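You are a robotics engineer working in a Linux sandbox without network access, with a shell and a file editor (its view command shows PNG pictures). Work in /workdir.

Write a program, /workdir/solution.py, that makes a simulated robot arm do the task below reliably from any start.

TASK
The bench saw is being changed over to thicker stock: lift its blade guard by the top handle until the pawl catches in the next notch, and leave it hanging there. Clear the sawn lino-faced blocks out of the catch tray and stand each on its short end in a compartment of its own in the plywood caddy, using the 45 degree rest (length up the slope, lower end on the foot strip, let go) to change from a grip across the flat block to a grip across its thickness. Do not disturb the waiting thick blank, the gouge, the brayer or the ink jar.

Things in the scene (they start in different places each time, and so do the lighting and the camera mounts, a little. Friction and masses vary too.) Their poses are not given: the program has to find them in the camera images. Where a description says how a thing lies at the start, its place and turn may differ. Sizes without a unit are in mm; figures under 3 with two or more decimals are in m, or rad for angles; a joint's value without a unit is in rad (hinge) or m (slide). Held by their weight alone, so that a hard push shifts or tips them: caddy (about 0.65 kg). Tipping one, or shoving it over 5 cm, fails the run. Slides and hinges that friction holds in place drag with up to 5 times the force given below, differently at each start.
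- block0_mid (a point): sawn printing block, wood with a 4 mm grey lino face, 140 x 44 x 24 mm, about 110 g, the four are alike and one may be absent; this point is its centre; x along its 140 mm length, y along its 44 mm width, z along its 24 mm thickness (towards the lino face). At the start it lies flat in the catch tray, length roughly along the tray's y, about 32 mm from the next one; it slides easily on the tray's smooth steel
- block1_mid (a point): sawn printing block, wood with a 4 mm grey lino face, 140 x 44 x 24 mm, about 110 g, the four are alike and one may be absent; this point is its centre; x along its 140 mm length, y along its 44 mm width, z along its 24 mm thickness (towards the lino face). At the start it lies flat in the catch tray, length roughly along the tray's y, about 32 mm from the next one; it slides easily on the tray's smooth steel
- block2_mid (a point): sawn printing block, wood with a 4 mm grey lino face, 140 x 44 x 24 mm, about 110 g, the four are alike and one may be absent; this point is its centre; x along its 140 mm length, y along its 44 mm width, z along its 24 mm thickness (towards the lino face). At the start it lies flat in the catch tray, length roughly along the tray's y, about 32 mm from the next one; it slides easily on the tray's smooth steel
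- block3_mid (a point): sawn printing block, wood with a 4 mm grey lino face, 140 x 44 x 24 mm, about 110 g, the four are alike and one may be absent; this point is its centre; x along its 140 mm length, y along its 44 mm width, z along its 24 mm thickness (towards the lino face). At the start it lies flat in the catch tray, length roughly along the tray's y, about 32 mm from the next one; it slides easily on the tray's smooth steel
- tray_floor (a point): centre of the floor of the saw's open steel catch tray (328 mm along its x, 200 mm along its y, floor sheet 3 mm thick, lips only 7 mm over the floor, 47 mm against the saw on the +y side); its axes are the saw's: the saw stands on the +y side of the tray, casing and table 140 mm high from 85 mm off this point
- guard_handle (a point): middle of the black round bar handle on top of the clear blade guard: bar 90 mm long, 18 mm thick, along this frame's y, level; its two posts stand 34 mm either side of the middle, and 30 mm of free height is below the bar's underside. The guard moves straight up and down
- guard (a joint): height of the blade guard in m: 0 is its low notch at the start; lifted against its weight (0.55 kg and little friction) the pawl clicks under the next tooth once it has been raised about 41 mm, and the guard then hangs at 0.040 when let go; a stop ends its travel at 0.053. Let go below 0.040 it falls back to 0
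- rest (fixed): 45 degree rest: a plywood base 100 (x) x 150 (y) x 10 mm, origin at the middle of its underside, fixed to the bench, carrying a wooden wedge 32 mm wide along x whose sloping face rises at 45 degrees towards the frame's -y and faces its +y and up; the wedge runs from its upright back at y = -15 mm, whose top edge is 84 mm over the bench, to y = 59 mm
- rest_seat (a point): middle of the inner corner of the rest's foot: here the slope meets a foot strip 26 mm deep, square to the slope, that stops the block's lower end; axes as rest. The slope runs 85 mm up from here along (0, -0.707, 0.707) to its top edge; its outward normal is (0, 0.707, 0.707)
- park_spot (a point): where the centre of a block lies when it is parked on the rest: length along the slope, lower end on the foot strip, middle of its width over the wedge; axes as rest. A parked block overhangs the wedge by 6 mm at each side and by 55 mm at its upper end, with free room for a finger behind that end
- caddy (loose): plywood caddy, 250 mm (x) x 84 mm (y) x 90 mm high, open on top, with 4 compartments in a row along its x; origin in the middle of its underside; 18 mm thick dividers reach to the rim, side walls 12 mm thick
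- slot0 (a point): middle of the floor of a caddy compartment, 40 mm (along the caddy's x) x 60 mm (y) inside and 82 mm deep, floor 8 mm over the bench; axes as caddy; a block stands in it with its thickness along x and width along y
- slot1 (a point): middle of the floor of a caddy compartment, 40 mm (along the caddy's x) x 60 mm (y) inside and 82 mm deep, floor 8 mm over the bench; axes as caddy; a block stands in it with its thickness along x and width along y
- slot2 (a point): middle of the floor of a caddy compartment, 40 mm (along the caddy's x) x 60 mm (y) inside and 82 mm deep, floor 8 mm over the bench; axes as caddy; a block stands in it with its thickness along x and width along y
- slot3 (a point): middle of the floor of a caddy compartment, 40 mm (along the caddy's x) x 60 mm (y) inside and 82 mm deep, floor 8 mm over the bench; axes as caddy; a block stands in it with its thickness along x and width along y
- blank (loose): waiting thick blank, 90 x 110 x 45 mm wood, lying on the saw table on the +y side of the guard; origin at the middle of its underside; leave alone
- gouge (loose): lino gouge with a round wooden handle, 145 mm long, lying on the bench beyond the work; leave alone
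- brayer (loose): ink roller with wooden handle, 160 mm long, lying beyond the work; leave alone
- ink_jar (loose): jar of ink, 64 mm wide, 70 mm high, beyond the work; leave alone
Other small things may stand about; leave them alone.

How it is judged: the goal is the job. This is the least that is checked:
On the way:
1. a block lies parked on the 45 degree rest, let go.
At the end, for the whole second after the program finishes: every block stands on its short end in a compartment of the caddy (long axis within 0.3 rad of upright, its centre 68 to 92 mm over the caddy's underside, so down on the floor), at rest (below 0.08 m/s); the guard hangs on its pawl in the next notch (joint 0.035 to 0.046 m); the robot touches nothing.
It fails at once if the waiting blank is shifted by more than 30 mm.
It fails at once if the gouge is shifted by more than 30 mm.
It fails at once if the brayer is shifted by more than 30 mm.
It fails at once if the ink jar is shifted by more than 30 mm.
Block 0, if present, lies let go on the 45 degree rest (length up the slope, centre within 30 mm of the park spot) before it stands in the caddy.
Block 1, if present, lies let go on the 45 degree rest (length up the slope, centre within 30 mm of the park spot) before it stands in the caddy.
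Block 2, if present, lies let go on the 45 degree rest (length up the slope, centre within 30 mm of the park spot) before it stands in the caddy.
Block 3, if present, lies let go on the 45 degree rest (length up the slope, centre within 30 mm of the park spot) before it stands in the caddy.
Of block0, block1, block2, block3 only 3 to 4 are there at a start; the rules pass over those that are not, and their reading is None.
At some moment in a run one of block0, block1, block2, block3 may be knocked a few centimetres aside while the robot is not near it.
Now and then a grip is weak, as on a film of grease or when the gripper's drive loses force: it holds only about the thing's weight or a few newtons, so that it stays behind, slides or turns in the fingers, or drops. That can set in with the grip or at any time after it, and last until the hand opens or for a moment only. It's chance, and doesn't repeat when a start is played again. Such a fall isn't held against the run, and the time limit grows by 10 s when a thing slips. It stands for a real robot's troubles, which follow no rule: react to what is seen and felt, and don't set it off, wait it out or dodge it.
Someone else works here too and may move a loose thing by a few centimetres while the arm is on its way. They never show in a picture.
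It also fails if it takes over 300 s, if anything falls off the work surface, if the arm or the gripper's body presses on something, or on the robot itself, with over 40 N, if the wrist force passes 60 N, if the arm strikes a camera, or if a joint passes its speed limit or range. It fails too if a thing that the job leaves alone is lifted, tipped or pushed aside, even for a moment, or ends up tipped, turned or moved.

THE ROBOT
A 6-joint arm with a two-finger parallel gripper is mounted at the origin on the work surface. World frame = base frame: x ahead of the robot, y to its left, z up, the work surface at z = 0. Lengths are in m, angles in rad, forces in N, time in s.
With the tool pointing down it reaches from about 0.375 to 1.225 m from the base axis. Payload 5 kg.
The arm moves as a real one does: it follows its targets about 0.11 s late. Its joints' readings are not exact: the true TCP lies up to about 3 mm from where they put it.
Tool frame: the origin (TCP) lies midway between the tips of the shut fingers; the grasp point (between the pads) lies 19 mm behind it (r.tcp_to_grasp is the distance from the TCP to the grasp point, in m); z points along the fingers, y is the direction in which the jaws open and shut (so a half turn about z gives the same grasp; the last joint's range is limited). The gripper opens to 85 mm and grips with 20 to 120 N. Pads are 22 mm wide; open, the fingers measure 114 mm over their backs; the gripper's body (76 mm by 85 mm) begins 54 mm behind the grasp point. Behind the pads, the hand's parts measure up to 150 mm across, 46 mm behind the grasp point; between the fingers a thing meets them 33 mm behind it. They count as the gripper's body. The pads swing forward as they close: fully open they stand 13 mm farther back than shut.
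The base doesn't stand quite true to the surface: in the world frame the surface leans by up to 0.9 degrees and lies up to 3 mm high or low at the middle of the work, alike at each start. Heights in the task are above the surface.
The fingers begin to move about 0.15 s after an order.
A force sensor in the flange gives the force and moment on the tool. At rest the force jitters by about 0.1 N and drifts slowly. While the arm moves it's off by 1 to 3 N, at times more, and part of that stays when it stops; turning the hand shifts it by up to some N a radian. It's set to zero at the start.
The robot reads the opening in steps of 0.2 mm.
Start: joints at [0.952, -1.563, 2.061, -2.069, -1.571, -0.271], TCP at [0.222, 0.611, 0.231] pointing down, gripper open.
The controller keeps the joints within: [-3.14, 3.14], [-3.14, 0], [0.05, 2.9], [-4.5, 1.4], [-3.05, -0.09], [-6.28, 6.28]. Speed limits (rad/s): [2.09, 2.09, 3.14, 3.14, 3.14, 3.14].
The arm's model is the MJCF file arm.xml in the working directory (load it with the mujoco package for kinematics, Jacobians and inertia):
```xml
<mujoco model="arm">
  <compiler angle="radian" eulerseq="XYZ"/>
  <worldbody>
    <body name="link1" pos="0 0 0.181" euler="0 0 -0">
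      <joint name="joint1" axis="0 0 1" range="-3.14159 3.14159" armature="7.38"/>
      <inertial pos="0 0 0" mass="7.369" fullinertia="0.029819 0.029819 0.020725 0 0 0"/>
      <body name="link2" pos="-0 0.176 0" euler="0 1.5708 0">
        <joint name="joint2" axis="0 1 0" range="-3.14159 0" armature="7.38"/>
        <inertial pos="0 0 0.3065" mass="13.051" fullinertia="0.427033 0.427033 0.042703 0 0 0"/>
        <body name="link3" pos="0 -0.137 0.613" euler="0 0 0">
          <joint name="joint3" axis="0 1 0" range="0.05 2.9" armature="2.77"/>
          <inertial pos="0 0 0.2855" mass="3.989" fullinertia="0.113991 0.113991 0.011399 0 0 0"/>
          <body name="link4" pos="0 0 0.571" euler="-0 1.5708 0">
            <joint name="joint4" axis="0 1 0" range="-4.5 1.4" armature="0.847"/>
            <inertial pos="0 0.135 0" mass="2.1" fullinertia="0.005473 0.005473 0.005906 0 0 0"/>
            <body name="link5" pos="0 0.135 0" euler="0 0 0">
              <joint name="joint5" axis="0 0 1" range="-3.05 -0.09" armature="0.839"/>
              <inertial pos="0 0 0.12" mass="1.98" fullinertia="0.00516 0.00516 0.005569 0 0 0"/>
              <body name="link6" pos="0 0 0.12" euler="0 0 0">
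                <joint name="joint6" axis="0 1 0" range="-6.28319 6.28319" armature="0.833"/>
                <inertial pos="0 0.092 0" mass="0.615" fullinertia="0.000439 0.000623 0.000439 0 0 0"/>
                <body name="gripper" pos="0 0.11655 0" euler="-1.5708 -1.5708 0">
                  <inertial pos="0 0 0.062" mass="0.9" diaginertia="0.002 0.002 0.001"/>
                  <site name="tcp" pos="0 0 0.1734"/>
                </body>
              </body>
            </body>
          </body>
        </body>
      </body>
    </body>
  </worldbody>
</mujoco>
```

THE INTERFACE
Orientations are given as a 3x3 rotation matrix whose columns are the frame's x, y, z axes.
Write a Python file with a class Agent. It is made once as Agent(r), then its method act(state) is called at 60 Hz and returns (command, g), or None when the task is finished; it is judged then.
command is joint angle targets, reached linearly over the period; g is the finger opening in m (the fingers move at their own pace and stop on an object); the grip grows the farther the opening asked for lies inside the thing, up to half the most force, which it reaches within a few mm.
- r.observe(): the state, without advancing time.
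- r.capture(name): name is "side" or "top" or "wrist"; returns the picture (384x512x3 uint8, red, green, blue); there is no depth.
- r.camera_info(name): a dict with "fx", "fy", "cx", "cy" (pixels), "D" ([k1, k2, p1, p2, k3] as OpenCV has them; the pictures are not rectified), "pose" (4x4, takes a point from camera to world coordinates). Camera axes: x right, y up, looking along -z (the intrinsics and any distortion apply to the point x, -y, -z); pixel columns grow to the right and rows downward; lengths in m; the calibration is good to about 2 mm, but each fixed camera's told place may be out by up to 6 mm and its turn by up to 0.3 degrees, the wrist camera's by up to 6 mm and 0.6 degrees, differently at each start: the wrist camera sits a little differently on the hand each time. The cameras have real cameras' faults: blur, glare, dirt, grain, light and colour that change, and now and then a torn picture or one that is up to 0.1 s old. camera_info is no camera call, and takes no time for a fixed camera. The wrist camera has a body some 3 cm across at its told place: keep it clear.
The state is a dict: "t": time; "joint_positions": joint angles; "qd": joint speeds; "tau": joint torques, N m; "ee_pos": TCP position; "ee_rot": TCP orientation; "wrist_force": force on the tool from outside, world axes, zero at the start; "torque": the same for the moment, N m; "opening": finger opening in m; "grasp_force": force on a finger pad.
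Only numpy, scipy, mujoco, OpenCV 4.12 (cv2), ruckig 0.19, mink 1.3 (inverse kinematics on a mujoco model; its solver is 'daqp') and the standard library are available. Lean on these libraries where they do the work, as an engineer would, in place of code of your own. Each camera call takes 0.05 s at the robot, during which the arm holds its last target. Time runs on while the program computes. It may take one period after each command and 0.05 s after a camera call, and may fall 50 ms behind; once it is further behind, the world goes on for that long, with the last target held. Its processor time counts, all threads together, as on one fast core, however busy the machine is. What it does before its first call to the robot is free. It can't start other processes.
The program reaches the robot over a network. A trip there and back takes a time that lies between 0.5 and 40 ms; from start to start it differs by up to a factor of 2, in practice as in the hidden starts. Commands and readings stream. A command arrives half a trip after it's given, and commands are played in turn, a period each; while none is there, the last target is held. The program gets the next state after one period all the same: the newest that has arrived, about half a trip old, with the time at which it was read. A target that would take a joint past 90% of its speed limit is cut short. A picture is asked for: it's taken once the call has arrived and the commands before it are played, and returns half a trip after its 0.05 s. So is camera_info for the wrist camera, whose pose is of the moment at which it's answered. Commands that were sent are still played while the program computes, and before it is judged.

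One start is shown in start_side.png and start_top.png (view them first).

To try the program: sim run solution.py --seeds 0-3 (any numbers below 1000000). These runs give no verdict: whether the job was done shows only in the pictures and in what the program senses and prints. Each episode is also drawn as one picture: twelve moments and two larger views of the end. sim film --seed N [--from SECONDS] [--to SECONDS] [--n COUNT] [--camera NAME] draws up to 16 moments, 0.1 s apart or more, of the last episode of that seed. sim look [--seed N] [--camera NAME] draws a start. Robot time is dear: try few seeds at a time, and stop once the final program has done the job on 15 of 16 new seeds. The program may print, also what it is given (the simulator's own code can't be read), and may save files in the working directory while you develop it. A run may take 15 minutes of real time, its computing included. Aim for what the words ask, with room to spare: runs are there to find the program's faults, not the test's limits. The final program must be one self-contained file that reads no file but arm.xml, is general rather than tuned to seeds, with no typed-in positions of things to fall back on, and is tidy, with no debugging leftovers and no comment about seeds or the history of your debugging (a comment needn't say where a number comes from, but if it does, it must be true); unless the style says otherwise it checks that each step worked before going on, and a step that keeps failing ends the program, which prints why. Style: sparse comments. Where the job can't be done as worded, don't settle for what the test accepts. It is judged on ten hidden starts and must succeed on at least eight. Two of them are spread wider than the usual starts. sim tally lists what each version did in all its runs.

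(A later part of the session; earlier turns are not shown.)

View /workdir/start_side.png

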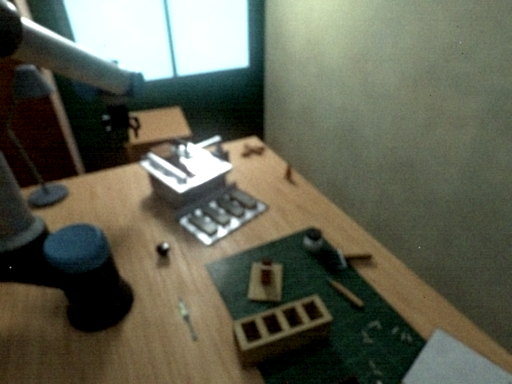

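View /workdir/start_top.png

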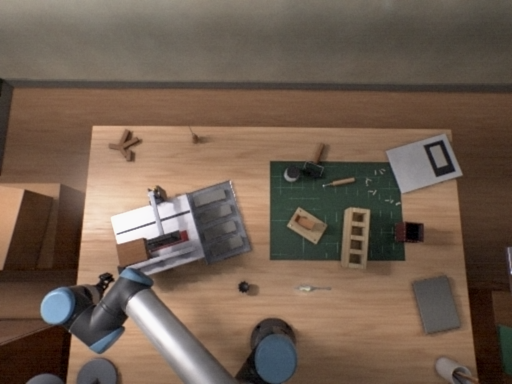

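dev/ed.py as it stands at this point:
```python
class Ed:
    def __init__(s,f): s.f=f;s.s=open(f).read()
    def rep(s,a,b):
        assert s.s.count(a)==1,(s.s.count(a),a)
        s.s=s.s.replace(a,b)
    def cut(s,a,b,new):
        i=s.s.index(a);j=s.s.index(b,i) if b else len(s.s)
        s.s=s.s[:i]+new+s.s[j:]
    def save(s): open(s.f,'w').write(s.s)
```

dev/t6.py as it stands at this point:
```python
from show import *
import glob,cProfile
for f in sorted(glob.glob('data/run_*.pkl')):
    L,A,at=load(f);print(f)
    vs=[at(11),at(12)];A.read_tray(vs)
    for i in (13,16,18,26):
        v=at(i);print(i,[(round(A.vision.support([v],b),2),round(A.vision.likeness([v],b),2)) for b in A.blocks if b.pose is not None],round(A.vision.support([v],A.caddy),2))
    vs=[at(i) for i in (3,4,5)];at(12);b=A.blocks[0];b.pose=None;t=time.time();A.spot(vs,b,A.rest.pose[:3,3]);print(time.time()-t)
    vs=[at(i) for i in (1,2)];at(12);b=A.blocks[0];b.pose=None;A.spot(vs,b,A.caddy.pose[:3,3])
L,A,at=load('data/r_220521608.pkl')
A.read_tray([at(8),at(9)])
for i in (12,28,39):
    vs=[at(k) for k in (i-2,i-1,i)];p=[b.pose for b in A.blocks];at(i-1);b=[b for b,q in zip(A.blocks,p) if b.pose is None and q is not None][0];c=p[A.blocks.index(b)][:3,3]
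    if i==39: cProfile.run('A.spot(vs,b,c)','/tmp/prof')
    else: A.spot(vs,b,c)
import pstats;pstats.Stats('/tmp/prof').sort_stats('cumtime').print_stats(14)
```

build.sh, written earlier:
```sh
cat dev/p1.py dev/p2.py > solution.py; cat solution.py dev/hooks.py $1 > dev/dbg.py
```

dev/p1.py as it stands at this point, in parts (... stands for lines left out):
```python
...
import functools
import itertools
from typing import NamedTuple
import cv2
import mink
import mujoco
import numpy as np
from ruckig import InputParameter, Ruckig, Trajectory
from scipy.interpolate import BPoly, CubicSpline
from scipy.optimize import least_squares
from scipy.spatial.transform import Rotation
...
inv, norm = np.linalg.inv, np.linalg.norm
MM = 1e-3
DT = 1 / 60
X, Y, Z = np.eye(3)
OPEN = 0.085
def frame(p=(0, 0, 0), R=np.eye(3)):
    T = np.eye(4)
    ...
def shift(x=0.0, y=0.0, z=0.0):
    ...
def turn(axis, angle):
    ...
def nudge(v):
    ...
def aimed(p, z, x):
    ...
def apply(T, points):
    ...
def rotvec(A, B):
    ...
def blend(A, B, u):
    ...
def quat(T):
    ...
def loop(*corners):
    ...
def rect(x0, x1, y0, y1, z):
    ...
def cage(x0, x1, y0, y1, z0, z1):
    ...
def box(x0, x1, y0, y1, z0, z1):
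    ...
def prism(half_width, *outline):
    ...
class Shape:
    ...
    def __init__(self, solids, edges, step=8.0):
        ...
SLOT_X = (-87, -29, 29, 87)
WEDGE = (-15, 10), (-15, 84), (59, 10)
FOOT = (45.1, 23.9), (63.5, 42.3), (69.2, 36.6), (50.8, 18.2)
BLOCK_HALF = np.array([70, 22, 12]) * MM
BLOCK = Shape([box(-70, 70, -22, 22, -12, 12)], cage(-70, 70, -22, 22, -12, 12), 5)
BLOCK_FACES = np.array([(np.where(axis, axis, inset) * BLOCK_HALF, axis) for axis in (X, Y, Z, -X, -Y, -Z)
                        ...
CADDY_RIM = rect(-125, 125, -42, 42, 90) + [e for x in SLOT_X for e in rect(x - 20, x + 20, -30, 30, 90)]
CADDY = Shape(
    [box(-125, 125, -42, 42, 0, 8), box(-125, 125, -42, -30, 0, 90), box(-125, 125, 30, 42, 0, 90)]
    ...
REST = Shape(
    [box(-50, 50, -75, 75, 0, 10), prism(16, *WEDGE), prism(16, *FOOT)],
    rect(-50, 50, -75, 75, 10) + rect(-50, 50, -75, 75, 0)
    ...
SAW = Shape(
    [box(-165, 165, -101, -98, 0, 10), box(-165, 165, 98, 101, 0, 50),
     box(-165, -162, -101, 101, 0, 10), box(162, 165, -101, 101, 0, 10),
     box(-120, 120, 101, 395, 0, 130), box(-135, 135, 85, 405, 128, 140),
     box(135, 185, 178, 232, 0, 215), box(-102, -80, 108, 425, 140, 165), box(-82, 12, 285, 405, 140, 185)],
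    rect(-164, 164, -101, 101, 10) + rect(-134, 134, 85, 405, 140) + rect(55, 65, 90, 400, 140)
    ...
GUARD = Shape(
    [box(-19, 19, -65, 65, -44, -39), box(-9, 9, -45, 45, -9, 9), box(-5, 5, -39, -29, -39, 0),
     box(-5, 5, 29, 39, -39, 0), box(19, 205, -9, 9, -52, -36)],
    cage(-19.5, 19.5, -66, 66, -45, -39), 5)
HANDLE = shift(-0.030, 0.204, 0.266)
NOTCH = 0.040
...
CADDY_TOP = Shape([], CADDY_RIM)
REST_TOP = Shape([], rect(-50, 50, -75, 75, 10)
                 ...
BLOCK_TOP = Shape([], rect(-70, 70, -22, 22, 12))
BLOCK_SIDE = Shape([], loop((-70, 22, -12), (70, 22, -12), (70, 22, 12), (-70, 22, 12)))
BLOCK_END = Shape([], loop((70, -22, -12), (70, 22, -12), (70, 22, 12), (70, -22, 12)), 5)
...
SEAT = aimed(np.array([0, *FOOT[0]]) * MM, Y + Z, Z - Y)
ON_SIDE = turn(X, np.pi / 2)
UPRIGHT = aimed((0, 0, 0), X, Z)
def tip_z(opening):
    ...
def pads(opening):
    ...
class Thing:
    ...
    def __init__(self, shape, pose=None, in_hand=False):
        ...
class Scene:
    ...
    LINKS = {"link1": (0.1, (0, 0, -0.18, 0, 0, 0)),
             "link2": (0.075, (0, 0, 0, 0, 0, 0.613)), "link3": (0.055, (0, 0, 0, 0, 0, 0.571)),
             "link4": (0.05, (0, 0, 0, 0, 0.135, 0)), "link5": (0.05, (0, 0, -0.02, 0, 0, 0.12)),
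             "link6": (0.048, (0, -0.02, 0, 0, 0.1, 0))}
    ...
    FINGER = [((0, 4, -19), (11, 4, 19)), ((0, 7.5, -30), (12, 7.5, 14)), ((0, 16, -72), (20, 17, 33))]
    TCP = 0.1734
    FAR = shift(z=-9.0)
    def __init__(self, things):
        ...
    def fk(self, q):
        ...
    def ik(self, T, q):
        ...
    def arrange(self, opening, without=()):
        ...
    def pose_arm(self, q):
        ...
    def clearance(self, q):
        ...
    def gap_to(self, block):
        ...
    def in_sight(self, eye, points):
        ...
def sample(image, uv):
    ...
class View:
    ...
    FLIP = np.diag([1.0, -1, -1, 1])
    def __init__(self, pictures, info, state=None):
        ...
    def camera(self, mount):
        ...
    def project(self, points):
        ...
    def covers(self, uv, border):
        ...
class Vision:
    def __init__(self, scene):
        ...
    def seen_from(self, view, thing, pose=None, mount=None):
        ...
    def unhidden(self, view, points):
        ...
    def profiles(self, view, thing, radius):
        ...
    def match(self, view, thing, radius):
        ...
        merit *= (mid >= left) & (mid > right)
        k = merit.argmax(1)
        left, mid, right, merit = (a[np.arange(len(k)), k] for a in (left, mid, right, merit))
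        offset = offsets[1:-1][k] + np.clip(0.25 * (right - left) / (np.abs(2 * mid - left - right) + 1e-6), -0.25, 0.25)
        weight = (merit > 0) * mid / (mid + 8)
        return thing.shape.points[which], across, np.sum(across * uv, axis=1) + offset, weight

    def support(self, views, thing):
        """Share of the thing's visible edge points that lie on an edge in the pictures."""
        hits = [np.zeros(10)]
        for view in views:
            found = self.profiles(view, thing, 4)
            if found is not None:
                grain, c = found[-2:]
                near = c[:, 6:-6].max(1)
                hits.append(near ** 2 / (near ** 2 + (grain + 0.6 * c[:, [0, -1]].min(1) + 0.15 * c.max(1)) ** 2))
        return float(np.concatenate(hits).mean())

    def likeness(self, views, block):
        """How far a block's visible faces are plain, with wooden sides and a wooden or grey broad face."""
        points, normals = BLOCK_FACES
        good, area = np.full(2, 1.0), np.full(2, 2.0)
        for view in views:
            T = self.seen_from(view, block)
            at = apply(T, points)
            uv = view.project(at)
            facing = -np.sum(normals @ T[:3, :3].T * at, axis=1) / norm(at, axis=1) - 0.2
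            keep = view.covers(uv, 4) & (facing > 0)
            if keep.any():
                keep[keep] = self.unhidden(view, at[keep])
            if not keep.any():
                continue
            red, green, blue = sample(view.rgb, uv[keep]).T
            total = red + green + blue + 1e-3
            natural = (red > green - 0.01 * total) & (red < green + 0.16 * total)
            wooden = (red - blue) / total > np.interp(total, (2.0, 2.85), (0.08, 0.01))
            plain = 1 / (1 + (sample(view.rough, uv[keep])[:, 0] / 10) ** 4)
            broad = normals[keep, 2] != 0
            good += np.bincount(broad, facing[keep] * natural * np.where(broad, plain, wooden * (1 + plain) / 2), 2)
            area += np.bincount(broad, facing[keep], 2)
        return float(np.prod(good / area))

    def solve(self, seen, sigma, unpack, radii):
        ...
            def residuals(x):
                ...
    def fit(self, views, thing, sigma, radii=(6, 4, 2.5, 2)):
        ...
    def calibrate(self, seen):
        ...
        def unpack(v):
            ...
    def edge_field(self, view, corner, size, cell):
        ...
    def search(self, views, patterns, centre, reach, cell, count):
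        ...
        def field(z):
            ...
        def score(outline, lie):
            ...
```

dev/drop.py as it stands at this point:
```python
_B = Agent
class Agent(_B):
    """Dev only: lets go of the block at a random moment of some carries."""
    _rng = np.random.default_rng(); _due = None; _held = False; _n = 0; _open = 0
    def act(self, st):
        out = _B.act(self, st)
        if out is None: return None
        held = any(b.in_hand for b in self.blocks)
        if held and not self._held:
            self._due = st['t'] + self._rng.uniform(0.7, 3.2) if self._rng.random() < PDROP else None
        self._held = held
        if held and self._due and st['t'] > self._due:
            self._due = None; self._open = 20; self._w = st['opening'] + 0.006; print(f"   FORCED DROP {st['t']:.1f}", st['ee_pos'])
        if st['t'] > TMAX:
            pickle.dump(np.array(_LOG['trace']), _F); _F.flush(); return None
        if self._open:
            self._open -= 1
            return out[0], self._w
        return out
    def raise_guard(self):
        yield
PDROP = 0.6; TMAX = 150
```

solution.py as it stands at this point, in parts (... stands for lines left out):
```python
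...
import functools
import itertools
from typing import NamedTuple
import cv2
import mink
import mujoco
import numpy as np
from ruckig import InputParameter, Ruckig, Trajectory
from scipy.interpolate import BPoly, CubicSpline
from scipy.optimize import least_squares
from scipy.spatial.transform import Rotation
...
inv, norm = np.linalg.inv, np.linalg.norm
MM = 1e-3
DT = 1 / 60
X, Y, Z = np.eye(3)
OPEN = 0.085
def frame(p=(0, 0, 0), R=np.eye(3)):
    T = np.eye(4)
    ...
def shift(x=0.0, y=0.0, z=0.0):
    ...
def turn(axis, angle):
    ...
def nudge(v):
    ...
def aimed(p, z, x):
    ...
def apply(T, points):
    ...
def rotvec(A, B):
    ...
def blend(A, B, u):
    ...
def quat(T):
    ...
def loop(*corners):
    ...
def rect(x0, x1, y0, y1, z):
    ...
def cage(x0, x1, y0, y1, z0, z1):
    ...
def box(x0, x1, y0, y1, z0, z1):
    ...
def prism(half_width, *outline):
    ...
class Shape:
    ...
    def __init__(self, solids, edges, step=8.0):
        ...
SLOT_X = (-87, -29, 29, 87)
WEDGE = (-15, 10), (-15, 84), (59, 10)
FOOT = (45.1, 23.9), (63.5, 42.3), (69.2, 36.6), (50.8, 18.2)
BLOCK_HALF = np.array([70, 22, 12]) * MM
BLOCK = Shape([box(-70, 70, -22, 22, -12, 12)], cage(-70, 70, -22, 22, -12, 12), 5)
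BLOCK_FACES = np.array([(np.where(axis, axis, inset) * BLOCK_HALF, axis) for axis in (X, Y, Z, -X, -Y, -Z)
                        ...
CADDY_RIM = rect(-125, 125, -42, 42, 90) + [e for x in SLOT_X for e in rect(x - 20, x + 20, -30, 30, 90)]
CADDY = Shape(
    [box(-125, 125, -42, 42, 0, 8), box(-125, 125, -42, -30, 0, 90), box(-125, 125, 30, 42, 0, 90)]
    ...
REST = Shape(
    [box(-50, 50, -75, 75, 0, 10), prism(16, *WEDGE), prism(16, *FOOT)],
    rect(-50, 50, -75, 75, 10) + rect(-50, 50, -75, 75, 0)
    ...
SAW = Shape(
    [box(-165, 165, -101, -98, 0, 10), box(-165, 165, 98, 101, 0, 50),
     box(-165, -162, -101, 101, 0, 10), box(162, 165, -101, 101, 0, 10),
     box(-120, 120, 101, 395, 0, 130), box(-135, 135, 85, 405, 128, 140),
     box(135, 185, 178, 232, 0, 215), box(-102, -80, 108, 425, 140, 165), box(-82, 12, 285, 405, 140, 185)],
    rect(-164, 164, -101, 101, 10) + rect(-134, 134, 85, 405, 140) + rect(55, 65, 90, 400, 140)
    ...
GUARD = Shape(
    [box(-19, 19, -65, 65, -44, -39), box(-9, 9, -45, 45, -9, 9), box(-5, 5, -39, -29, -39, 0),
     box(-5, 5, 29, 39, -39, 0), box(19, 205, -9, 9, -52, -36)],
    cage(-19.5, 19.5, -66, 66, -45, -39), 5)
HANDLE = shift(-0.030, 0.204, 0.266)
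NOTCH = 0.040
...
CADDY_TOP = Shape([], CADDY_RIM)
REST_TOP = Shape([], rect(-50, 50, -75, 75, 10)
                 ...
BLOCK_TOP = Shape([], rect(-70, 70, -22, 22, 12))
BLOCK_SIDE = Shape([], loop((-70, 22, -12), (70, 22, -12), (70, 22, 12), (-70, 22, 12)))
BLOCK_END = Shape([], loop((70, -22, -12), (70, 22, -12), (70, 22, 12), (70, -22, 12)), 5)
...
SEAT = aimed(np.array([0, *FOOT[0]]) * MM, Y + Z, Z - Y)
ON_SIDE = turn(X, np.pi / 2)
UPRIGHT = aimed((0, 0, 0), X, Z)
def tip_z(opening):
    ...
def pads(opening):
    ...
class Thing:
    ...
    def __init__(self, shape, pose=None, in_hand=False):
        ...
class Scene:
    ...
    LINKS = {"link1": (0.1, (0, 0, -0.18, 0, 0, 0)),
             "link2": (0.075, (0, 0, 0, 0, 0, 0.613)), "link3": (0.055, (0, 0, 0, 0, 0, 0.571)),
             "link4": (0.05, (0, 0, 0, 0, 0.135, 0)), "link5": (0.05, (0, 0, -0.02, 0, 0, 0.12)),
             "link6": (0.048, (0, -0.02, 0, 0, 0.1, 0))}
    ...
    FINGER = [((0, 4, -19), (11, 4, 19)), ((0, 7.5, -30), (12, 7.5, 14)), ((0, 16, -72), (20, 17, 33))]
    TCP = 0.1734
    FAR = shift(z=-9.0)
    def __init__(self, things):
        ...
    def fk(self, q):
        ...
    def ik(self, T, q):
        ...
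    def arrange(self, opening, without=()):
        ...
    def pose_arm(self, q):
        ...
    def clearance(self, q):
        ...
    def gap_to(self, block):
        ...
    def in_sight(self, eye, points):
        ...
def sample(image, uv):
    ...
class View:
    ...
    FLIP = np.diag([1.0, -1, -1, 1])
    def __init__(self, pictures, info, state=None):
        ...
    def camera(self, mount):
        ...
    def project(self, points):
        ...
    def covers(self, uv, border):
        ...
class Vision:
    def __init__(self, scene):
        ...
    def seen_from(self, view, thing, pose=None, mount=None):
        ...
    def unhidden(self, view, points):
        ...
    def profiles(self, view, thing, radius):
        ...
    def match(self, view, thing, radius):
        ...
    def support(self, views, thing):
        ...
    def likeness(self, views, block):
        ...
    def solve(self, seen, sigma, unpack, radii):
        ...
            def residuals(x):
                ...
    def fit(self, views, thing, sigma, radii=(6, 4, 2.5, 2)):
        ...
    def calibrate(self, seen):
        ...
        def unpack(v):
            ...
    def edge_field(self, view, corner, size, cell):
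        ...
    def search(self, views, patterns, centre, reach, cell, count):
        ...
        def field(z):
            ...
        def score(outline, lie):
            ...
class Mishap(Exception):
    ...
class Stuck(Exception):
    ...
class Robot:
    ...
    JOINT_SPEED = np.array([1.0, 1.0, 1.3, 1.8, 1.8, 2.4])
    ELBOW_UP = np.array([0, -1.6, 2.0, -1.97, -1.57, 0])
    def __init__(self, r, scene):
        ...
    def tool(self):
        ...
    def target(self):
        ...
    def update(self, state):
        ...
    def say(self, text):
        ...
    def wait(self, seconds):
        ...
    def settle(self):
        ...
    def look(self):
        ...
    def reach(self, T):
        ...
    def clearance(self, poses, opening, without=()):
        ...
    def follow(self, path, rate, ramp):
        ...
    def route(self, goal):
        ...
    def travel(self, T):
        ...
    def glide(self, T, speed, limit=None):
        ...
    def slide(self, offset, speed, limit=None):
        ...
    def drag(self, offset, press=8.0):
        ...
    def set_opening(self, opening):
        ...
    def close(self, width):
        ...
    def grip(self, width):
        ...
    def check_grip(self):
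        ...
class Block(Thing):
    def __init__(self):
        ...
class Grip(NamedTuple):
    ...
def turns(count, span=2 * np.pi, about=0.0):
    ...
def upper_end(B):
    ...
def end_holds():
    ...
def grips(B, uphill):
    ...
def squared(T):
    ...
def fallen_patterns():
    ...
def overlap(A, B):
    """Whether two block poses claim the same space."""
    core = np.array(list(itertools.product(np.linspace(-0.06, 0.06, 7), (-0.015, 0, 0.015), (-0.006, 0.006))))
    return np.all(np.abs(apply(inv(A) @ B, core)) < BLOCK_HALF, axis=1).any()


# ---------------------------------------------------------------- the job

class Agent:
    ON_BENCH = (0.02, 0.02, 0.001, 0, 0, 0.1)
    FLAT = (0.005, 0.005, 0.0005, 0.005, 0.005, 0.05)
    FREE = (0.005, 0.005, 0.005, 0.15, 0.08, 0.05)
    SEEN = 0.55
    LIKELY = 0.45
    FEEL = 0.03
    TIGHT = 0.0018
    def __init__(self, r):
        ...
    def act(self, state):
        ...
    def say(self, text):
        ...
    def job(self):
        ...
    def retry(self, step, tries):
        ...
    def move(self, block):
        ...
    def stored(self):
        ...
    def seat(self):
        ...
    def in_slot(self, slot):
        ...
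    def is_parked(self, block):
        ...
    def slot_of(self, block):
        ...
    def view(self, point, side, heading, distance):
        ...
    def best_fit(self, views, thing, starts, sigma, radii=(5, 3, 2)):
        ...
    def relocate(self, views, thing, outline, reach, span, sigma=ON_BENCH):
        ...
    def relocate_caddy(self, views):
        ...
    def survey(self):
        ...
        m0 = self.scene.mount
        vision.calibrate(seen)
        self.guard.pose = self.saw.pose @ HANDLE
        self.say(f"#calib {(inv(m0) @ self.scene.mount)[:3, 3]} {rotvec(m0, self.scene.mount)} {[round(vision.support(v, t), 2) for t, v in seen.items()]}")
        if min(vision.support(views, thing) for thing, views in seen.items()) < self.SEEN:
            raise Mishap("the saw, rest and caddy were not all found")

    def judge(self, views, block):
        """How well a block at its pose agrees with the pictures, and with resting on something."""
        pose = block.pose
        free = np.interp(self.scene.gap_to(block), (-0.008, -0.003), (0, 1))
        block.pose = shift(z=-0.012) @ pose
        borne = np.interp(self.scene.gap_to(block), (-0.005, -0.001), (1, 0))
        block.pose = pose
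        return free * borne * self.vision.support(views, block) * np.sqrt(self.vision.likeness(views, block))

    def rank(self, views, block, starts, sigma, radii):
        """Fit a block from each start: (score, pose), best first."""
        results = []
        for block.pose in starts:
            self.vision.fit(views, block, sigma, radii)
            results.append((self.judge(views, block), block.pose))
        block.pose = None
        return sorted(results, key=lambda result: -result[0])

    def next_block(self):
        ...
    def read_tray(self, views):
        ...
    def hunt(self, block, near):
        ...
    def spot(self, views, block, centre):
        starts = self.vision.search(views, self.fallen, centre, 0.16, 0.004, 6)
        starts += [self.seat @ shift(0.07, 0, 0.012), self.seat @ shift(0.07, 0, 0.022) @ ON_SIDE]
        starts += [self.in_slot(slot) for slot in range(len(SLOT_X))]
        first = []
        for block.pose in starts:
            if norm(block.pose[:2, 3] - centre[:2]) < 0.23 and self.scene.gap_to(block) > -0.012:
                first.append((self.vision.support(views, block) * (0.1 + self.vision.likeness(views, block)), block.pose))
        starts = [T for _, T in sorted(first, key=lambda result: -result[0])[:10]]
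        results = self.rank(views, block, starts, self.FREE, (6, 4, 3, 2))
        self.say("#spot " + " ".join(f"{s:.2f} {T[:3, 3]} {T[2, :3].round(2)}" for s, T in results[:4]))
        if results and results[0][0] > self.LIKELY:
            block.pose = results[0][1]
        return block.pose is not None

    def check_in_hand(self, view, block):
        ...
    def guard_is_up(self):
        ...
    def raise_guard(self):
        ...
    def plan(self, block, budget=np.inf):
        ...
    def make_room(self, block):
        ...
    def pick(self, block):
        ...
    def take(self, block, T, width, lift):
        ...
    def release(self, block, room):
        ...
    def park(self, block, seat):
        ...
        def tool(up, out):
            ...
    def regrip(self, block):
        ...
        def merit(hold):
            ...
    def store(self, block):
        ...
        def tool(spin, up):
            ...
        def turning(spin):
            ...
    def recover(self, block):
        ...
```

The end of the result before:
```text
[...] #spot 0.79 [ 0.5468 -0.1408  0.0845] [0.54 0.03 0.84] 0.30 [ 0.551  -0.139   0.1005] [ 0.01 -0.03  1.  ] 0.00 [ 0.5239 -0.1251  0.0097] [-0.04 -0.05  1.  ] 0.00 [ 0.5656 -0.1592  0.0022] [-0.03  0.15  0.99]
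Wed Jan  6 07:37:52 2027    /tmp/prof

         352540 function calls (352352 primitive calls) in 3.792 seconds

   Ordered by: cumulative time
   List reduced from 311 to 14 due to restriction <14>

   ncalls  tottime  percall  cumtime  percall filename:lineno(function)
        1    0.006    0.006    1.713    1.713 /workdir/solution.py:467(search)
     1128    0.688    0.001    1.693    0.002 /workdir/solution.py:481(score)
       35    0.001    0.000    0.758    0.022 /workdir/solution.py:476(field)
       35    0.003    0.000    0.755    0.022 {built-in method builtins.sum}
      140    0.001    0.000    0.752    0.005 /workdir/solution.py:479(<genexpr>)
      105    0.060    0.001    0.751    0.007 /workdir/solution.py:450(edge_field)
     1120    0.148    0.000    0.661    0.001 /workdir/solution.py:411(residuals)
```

```bash
cd /workdir; python3 - <<'E'
import sys;sys.path.insert(0,'dev')
from ed import Ed
e=Ed('dev/p1.py')
e.cut('    def support(','    def likeness','''    def edges_of(self, view, things):
        """Where the things' visible edges lie in the picture, and their normals."""
        found = [self.profiles(view, thing, 1) for thing in things]
        return np.vstack([np.zeros((1, 4))] + [np.c_[f[1], f[2]] for f in found if f is not None])

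    def support(self, views, thing, claimed=None):
        """Share of the thing's visible edge points that lie on an edge; edges that others claim count for little."""
        hits = [np.zeros(10)]
        for view in views:
            found = self.profiles(view, thing, 4)
            if found is None:
                continue
            _, uv, across, _, grain, c = found
            near = c[:, 6:-6].max(1)
            hit = near ** 2 / (near ** 2 + (grain + 0.6 * c[:, [0, -1]].min(1) + 0.15 * c.max(1)) ** 2)
            if claimed:
                apart = uv[:, None] - claimed[view][:, :2]
                same = ((np.abs(np.sum(apart * across[:, None], axis=2)) < 2) & (norm(apart, axis=2) < 7)
                        & (np.abs(across @ claimed[view][:, 2:].T) > 0.98))
                hit[same.any(1)] *= 0.4
            hits.append(hit)
        return float(np.concatenate(hits).mean())

''')
e.save()
e=Ed('dev/p2.py')
e.rep("def judge(self, views, block):","def judge(self, views, block, claimed=None):")
e.rep("borne * self.vision.support(views, block) *","borne * self.vision.support(views, block, claimed) *")
e.rep("def rank(self, views, block, starts, sigma, radii):","def rank(self, views, block, starts, sigma, radii, claimed=None):")
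e.rep("(self.judge(views, block), block.pose)","(self.judge(views, block, claimed), block.pose)")
e.rep("        starts = self.vision.search(views, self.fallen","        claimed = {view: self.vision.edges_of(view, (self.saw, self.rest, self.caddy)) for view in views}\n        starts = self.vision.search(views, self.fallen")
e.rep("(self.vision.support(views, block) * (0.1","(self.vision.support(views, block, claimed) * (0.1")
e.rep("self.FREE, (6, 4, 3, 2))","self.FREE, (6, 4, 3, 2), claimed)")
e.rep("LIKELY = 0.45","LIKELY = 0.4");e.rep("SEEN = 0.55","SEEN = 0.45")
e.save()
E
sed -i 's/PDROP = 0.6; TMAX = 150/PDROP = 0.55; TMAX = 170/' dev/drop.py; sed -i 's/uniform(0.7, 3.2)/uniform(0.6, 2.6)/' dev/drop.py
sh dev/build.sh dev/drop.py; python3 dev/t6.py | grep '#spot' | cut -c1-120;  sim run dev/dbg.py --seeds 5-8 | cut -c1-230
```

```text
#spot 0.15 [ 0.5069 -0.1261  0.0857] [ 0.71  0.71 -0.04] 0.04 [ 0.4676 -0.1261  0.0255] [0.01 1.   0.07] 0.02 [ 0.5299 -
#spot 0.43 [ 0.3156 -0.4979  0.0153] [0.08 0.15 0.99] 0.41 [ 0.3144 -0.5011  0.0095] [ 0.   -0.17  0.99] 0.35 [ 0.2503 -
#spot 0.10 [ 0.488  -0.3683  0.0258] [0.01 1.   0.09] 0.08 [ 0.4992 -0.3553  0.026 ] [0.   1.   0.06] 0.00 [ 0.5395 -0.4
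#spot 0.00 [0.4812 0.1184 0.0155] [ 0.08 -0.03  1.  ] 0.00 [0.4572 0.1125 0.01  ] [-0.02 -0.06  1.  ] 0.00 [0.5245 0.125
#spot 0.07 [ 0.4925 -0.1353  0.0249] [0.   1.   0.08] 0.05 [ 0.5345 -0.1789  0.0371] [0.2  0.98 0.02] 0.01 [ 0.5552 -0.1
#spot 0.44 [ 0.3271 -0.2178  0.0202] [-0.    0.98  0.18] 0.41 [ 0.3297 -0.2181  0.0273] [ 0.1   0.97 -0.22] 0.39 [ 0.329
#spot 0.23 [0.4343 0.0178 0.0563] [0.66 0.03 0.75] 0.21 [ 0.487  -0.1185  0.0287] [-0.02  1.   -0.02] 0.17 [ 0.4758 -0.1
#spot 0.40 [ 0.315  -0.4928  0.0123] [ 0.01 -0.15  0.99] 0.38 [ 0.3172 -0.4933  0.0257] [ 0.21 -0.14  0.97] 0.35 [ 0.317
#spot 0.62 [0.5712 0.1362 0.014 ] [-0.01 -0.01  1.  ] 0.58 [0.5716 0.1359 0.0163] [ 0.07 -0.02  1.  ] 0.45 [0.5716 0.110
#spot 0.67 [ 0.5465 -0.1426  0.0813] [0.7  0.04 0.71] 0.11 [ 0.4116 -0.3117  0.0754] [1.   0.   0.02] 0.00 [ 0.5639 -0.0
#spot 0.70 [ 0.5468 -0.1408  0.0845] [0.54 0.03 0.84] 0.26 [ 0.551  -0.139   0.1005] [ 0.01 -0.03  1.  ] 0.00 [ 0.5239 -
seed 5: ran (26.72 s, 1.87 s of it while the program computed)
  peaks (forces smoothed over 0.04 s; joint_speed as a share of its limit): {'wrist_N': 8.03, 'joint_speed': 0.75}
  printed:
    data/r_221155893.pkl
     13.9 s  [7] #calib [-0.0018  0.005  -0.0002] [ 0.0019  0.001  -0.0053] [0.87, 0.82, 0.77]
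     18.2 s  [9] #cand 0.83 [0.1148 0.0044 0.0155] [-0.0001  0.0002 -1.5638]
     18.2 s  [9] #cand 0.82 [0.0413 0.0087 0.0153] [-0.0004  0.0006  1.557 ]
     18.2 s  [9] #cand 0.76 [-0.0346  0.004   0.0152] [-0.0001  0.0002  1.558 ]
     18.2 s  [9] #pick gap 0.0068 cost 0.00
     20.1 s  [10] #hover 0.82 [-0.0003 -0.0007 -0.0001] [-0.0001 -0.0004 -0.0026]
     24.8 s  [10] recovering: there is no clear way for the arm
     25.4 s  [10] giving up: there is no clear way for the arm
    bench [ 0.0018 -0.0009  1.     -0.0024] z@.6 -0.0012971449905513687
seed 6: stopped at 70.27 s: the program stopped with an error, or used up its computing time (70.27 s, 7.97 s of it while the program computed)
  peaks (forces smoothed over 0.04 s; joint_speed as a share of its limit): {'wrist_N': 22.16, 'joint_speed': 0.75}; upsets: ['block0 knocked at 29.9 s']
  printed:
    Traceback (most recent call last):
      File "/workdir/dev/dbg.py", line 1313, in act
        out = _B.act(self, st)
      File "/workdir/dev/dbg.py", line 1299, in act
        pickle.dump(v, _F); _F.flush()
        ~~~~~~~~~~~^^^^^^^
    OSError: [Errno 27] File too large
    data/r_221155900.pkl
      tear? 1 0.089
      tear? 2 0.085
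      tear? 3 0.098
      tear? 4 0.084
      tear? 5 0.093
      tear? 6 0.085
      tear? 7 0.107
     13.9 s  [7] #calib [-0.0022 -0.0005  0.005 ] [0.0059 0.0027 0.003 ] [0.87, 0.83, 0.82]
      tear? 8 0.101
      tear? 9 0.098
     18.4 s  [9] #cand 0.81 [-0.1143  0.0048  0.0144] [-0.0007  0.0001  1.6004]
     18.4 s  [9] #cand 0.77 [-0.0404 -0.0077  0.0144] [-0.0007  0.0004  1.5012]
     18.4 s  [9] #cand 0.71 [0.0411 0.0079 0.0143] [-0.0003  0.0001  1.5163]
     18.4 s  [9] #cand 0.68 [0.1122 0.0082 0.0143] [-0.0007  0.0004  1.5924]
     18.4 s  [9] #pick gap 0.0063 cost 0.00
      tear? 10 0.1
     20.3 s  [10] #hover 0.80 [-0.0009 -0.0003 -0.    ] [-0.      0.0004 -0.0091]
      tear? 11 0.08
     26.7 s  [11] #in hand 0.76 0.76 [ 0.0001 -0.     -0.0009] [ 0.     -0.0146  0.    ]
       FORCED DROP 27.1 [ 0.5184 -0.1446  0.1158]
     28.4 s  [11] recovering: the block met something above the rest
      tear? 12 0.105
      tear? 13 0.086
      tear? 14 0.095
     33.8 s  [14] #spot 0.78 [ 0.4339 -0.0857  0.0122] [0.02 0.07 1.  ] 0.78 [ 0.4338 -0.0858  0.0115] [-0.    0.05  1.  ] 0.49 [ 0.4447 -0.0774  0.0112] [-0.    0.05  1.  ] 0.48 [ 0.4239 -0.0932  0.0122] [0.04 0.07 1.  ]
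     33.8 s  [14] #pick gap 0.0080 cost 0.00
      tear? 15 0.086
     36.4 s  [15] #hover 0.81 [0.     0.0009 0.    ] [-0.0002  0.0003  0.005 ]
       FORCED DROP 42.4 [ 0.5    -0.1418  0.141 ]
      tear? 16 0.091
     42.9 s  [16] #in hand 0.32 0.34 [0.0002 0.     0.0005] [0.     0.0121 0.    ]
     44.5 s  [16] recovering: the block met something above the rest
      tear? 17 0.09
      tear? 18 0.094
      tear? 19 0.072
     50.0 s  [19] #spot 0.35 [ 0.5263 -0.1519  0.0992] [-0.   -0.08  1.  ] 0.16 [ 0.5173 -0.1431  0.0856] [ 0.72  0.69 -0.02] 0.00 [ 0.5406 -0.1725  0.0428] [ 0.37  0.92 -0.11] 0.00 [ 0.4796 -0.1357  0.0172] [-0.    1.    0.01]
      tear? 20 0.106
      tear? 21 0.098
      tear? 22 0.093
     55.6 s  [22] #caddy 0.80 [-0.0005 -0.0001  0.0005] [-0.      0.     -0.0003]
     55.6 s  [22] #spot 0.23 [ 0.5203 -0.1423  0.0893] [ 0.73  0.69 -0.04] 0.17 [ 0.5244 -0.4132  0.0826] [ 1.    0.04 -0.04] 0.15 [ 0.4659 -0.399   0.0797] [1.   0.03 0.01] 0.15 [ 0.5147 -0.1496  0.0792] [0.72 0.04 0.69]
      tear? 23 0.083
      tear? 24 0.086
      tear? 25 0.116
     61.5 s  [25] #spot 0.29 [0.5733 0.028  0.0622] [ 0.82 -0.12  0.55] 0.21 [ 0.5162 -0.1502  0.0806] [ 0.71 -0.03  0.71] 0.00 [0.5095 0.024  0.0939] [0.01 0.12 0.99] 0.00 [0.6048 0.0235 0.0946] [-0.    0.12  0.99]
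      tear? 26 0.082
      tear? 27 0.099
      tear? 28 0.099
     67.3 s  [28] #spot 0.36 [ 0.5389 -0.1607  0.0994] [-0.03  0.02  1.  ] 0.31 [ 0.5505 -0.1527  0.0985] [-0.03  0.01  1.  ] 0.29 [ 0.8596 -0.2121  0.0208] [ 0.01  1.   -0.  ] 0.27 [ 0.8472 -0.2023  0.0326] [0.21 0.98 0.01]
      tear? 29 0.105
seed 7: ran (49.53 s, 7.21 s of it while the program computed)
  peaks (forces smoothed over 0.04 s; joint_speed as a share of its limit): {'wrist_N': 3.03, 'joint_speed': 0.75}; upsets: ['block2 knocked at 33.3 s']
  printed:
    data/r_221155893.pkl
     13.9 s  [7] #calib [0.0019 0.0002 0.0021] [ 0.0072 -0.0017  0.0015] [0.88, 0.84, 0.83]
     18.6 s  [9] #cand 0.11 [ 0.1157 -0.0136  0.0149] [-0.0001  0.0002  1.5311]
     18.6 s  [9] #cand 0.09 [-0.0386 -0.0023  0.015 ] [-0.0004  0.0003  1.5386]
     18.6 s  [9] #cand 0.09 [0.1162 0.004  0.0149] [-0.0003  0.0004  1.5331]
     18.6 s  [9] #cand 0.09 [-0.039  -0.0181  0.015 ] [-0.0001  0.      1.5331]
     18.6 s  [9] #cand 0.08 [0.0372 0.0017 0.015 ] [-0.0003  0.0003  1.6314]
     18.6 s  [9] #cand 0.06 [ 0.0382 -0.0147  0.015 ] [-0.     -0.      1.6323]
     18.6 s  [9] #cand 0.05 [0.1166 0.015  0.0149] [-0.0001  0.0002  1.5302]
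     18.6 s  [9] #cand 0.05 [-0.038   0.0104  0.015 ] [ 0.     -0.      1.5331]
     18.6 s  [9] #cand 0.03 [0.0366 0.0126 0.015 ] [-0.0001  0.0002  1.6325]
     18.6 s  [9] #cand 0.03 [-0.0379  0.0263  0.015 ] [0.     0.0001 1.5613]
     18.6 s  [9] #cand 0.02 [-0.0395 -0.0357  0.015 ] [ 0.0001 -0.0002  1.5355]
     18.6 s  [9] #cand 0.02 [ 0.1148 -0.0358  0.015 ] [ 0.0002 -0.0001  1.5635]
     18.6 s  [9] #cand 0.01 [ 0.0394 -0.0358  0.015 ] [ 0.0001 -0.      1.6259]
     18.6 s  [9] #cand 0.01 [-0.1256 -0.0356  0.0149] [ 0.     -0.      1.5671]
     23.4 s  [12] #spot 0.23 [ 0.5114 -0.1415  0.0805] [0.71 0.01 0.71] 0.17 [ 0.5155 -0.1368  0.0865] [0.71 0.7  0.  ] 0.07 [0.4754 0.0856 0.0137] [0.04 0.01 1.  ] 0.07 [0.6278 0.0589 0.0113] [-0.02  0.02  1.  ]
     29.3 s  [15] #spot 0.17 [ 0.4821 -0.1176  0.0271] [-0.01  1.    0.04] 0.00 [ 0.5373 -0.1602  0.0188] [0.01 1.   0.01] 0.00 [ 0.4864 -0.1298  0.009 ] [ 0.05 -0.02  1.  ] 0.00 [ 0.536  -0.1577  0.0262] [ 0.09  1.   -0.01]
     35.1 s  [18] #spot 0.00 [0.4301 0.281  0.0204] [-0.  1.  0.]
     40.4 s  [21] #spot 0.31 [0.8103 0.0731 0.0088] [-0.01  0.02  1.  ] 0.18 [0.6872 0.0604 0.0244] [ 0.08  0.99 -0.12] 0.15 [0.6824 0.0396 0.0251] [ 0.08  0.99 -0.12] 0.12 [0.6908 0.0809 0.0206] [0.01 1.   0.02]
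     47.0 s  [24] #spot 0.06 [0.3024 0.209  0.0703] [0.91 0.41 0.03] 0.05 [0.366  0.0708 0.0517] [ 0.68 -0.    0.73] 0.05 [0.4735 0.0859 0.0127] [-0.01  0.    1.  ] 0.05 [0.4724 0.0862 0.0171] [ 0.08 -0.01  1.  ]
     47.0 s  [24] giving up: a block went astray and was not found
    bench [ 0.0025 -0.0008  1.     -0.0034] z@.6 -0.0019148628149358202
seed 8: ran (32.27 s, 2.98 s of it while the program computed)
  peaks (forces smoothed over 0.04 s; joint_speed as a share of its limit): {'wrist_N': 10.99, 'joint_speed': 0.75}; upsets: ['block2 knocked at 17.2 s']
  printed:
    data/r_221155894.pkl
     13.8 s  [7] #calib [ 0.0022 -0.0012  0.0017] [ 0.0041 -0.0032 -0.0069] [0.87, 0.84, 0.81]
     18.3 s  [9] #cand 0.77 [-0.1142  0.0004  0.0151] [-0.0006 -0.0001 -1.6126]
     18.3 s  [9] #cand 0.71 [-0.0375 -0.0036  0.0151] [-0.0003 -0.0004 -1.6061]
     22.8 s  [12] #spot 0.56 [0.5769 0.1442 0.0131] [-0.03  0.    1.  ] 0.51 [0.5768 0.1432 0.0155] [ 0.05 -0.01  1.  ] 0.23 [0.4224 0.1038 0.0391] [-0.03 -0.15  0.99] 0.22 [0.3836 0.0852 0.025 ] [0.03 1.   0.05]
     22.8 s  [12] #pick gap 0.0080 cost 0.00
     25.6 s  [13] #hover 0.72 [-0.0002 -0.0005 -0.    ] [ 0.      0.     -0.0095]
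     30.3 s  [13] recovering: there is no clear way for the arm
       FORCED DROP 30.4 [0.5759 0.1483 0.0579]
     31.0 s  [13] giving up: there is no clear way for the arm
    bench [ 0.0031 -0.0006  1.     -0.0043] z@.6 -0.002451483356327021
seed 5 drawn, picture: /workdir/pics/film_14_5.png
seed 6 drawn, picture: /workdir/pics/film_14_6.png
seed 7 drawn, picture: /workdir/pics/film_14_7.png
seed 8 drawn, picture: /workdir/pics/film_14_8.png
4 run
```

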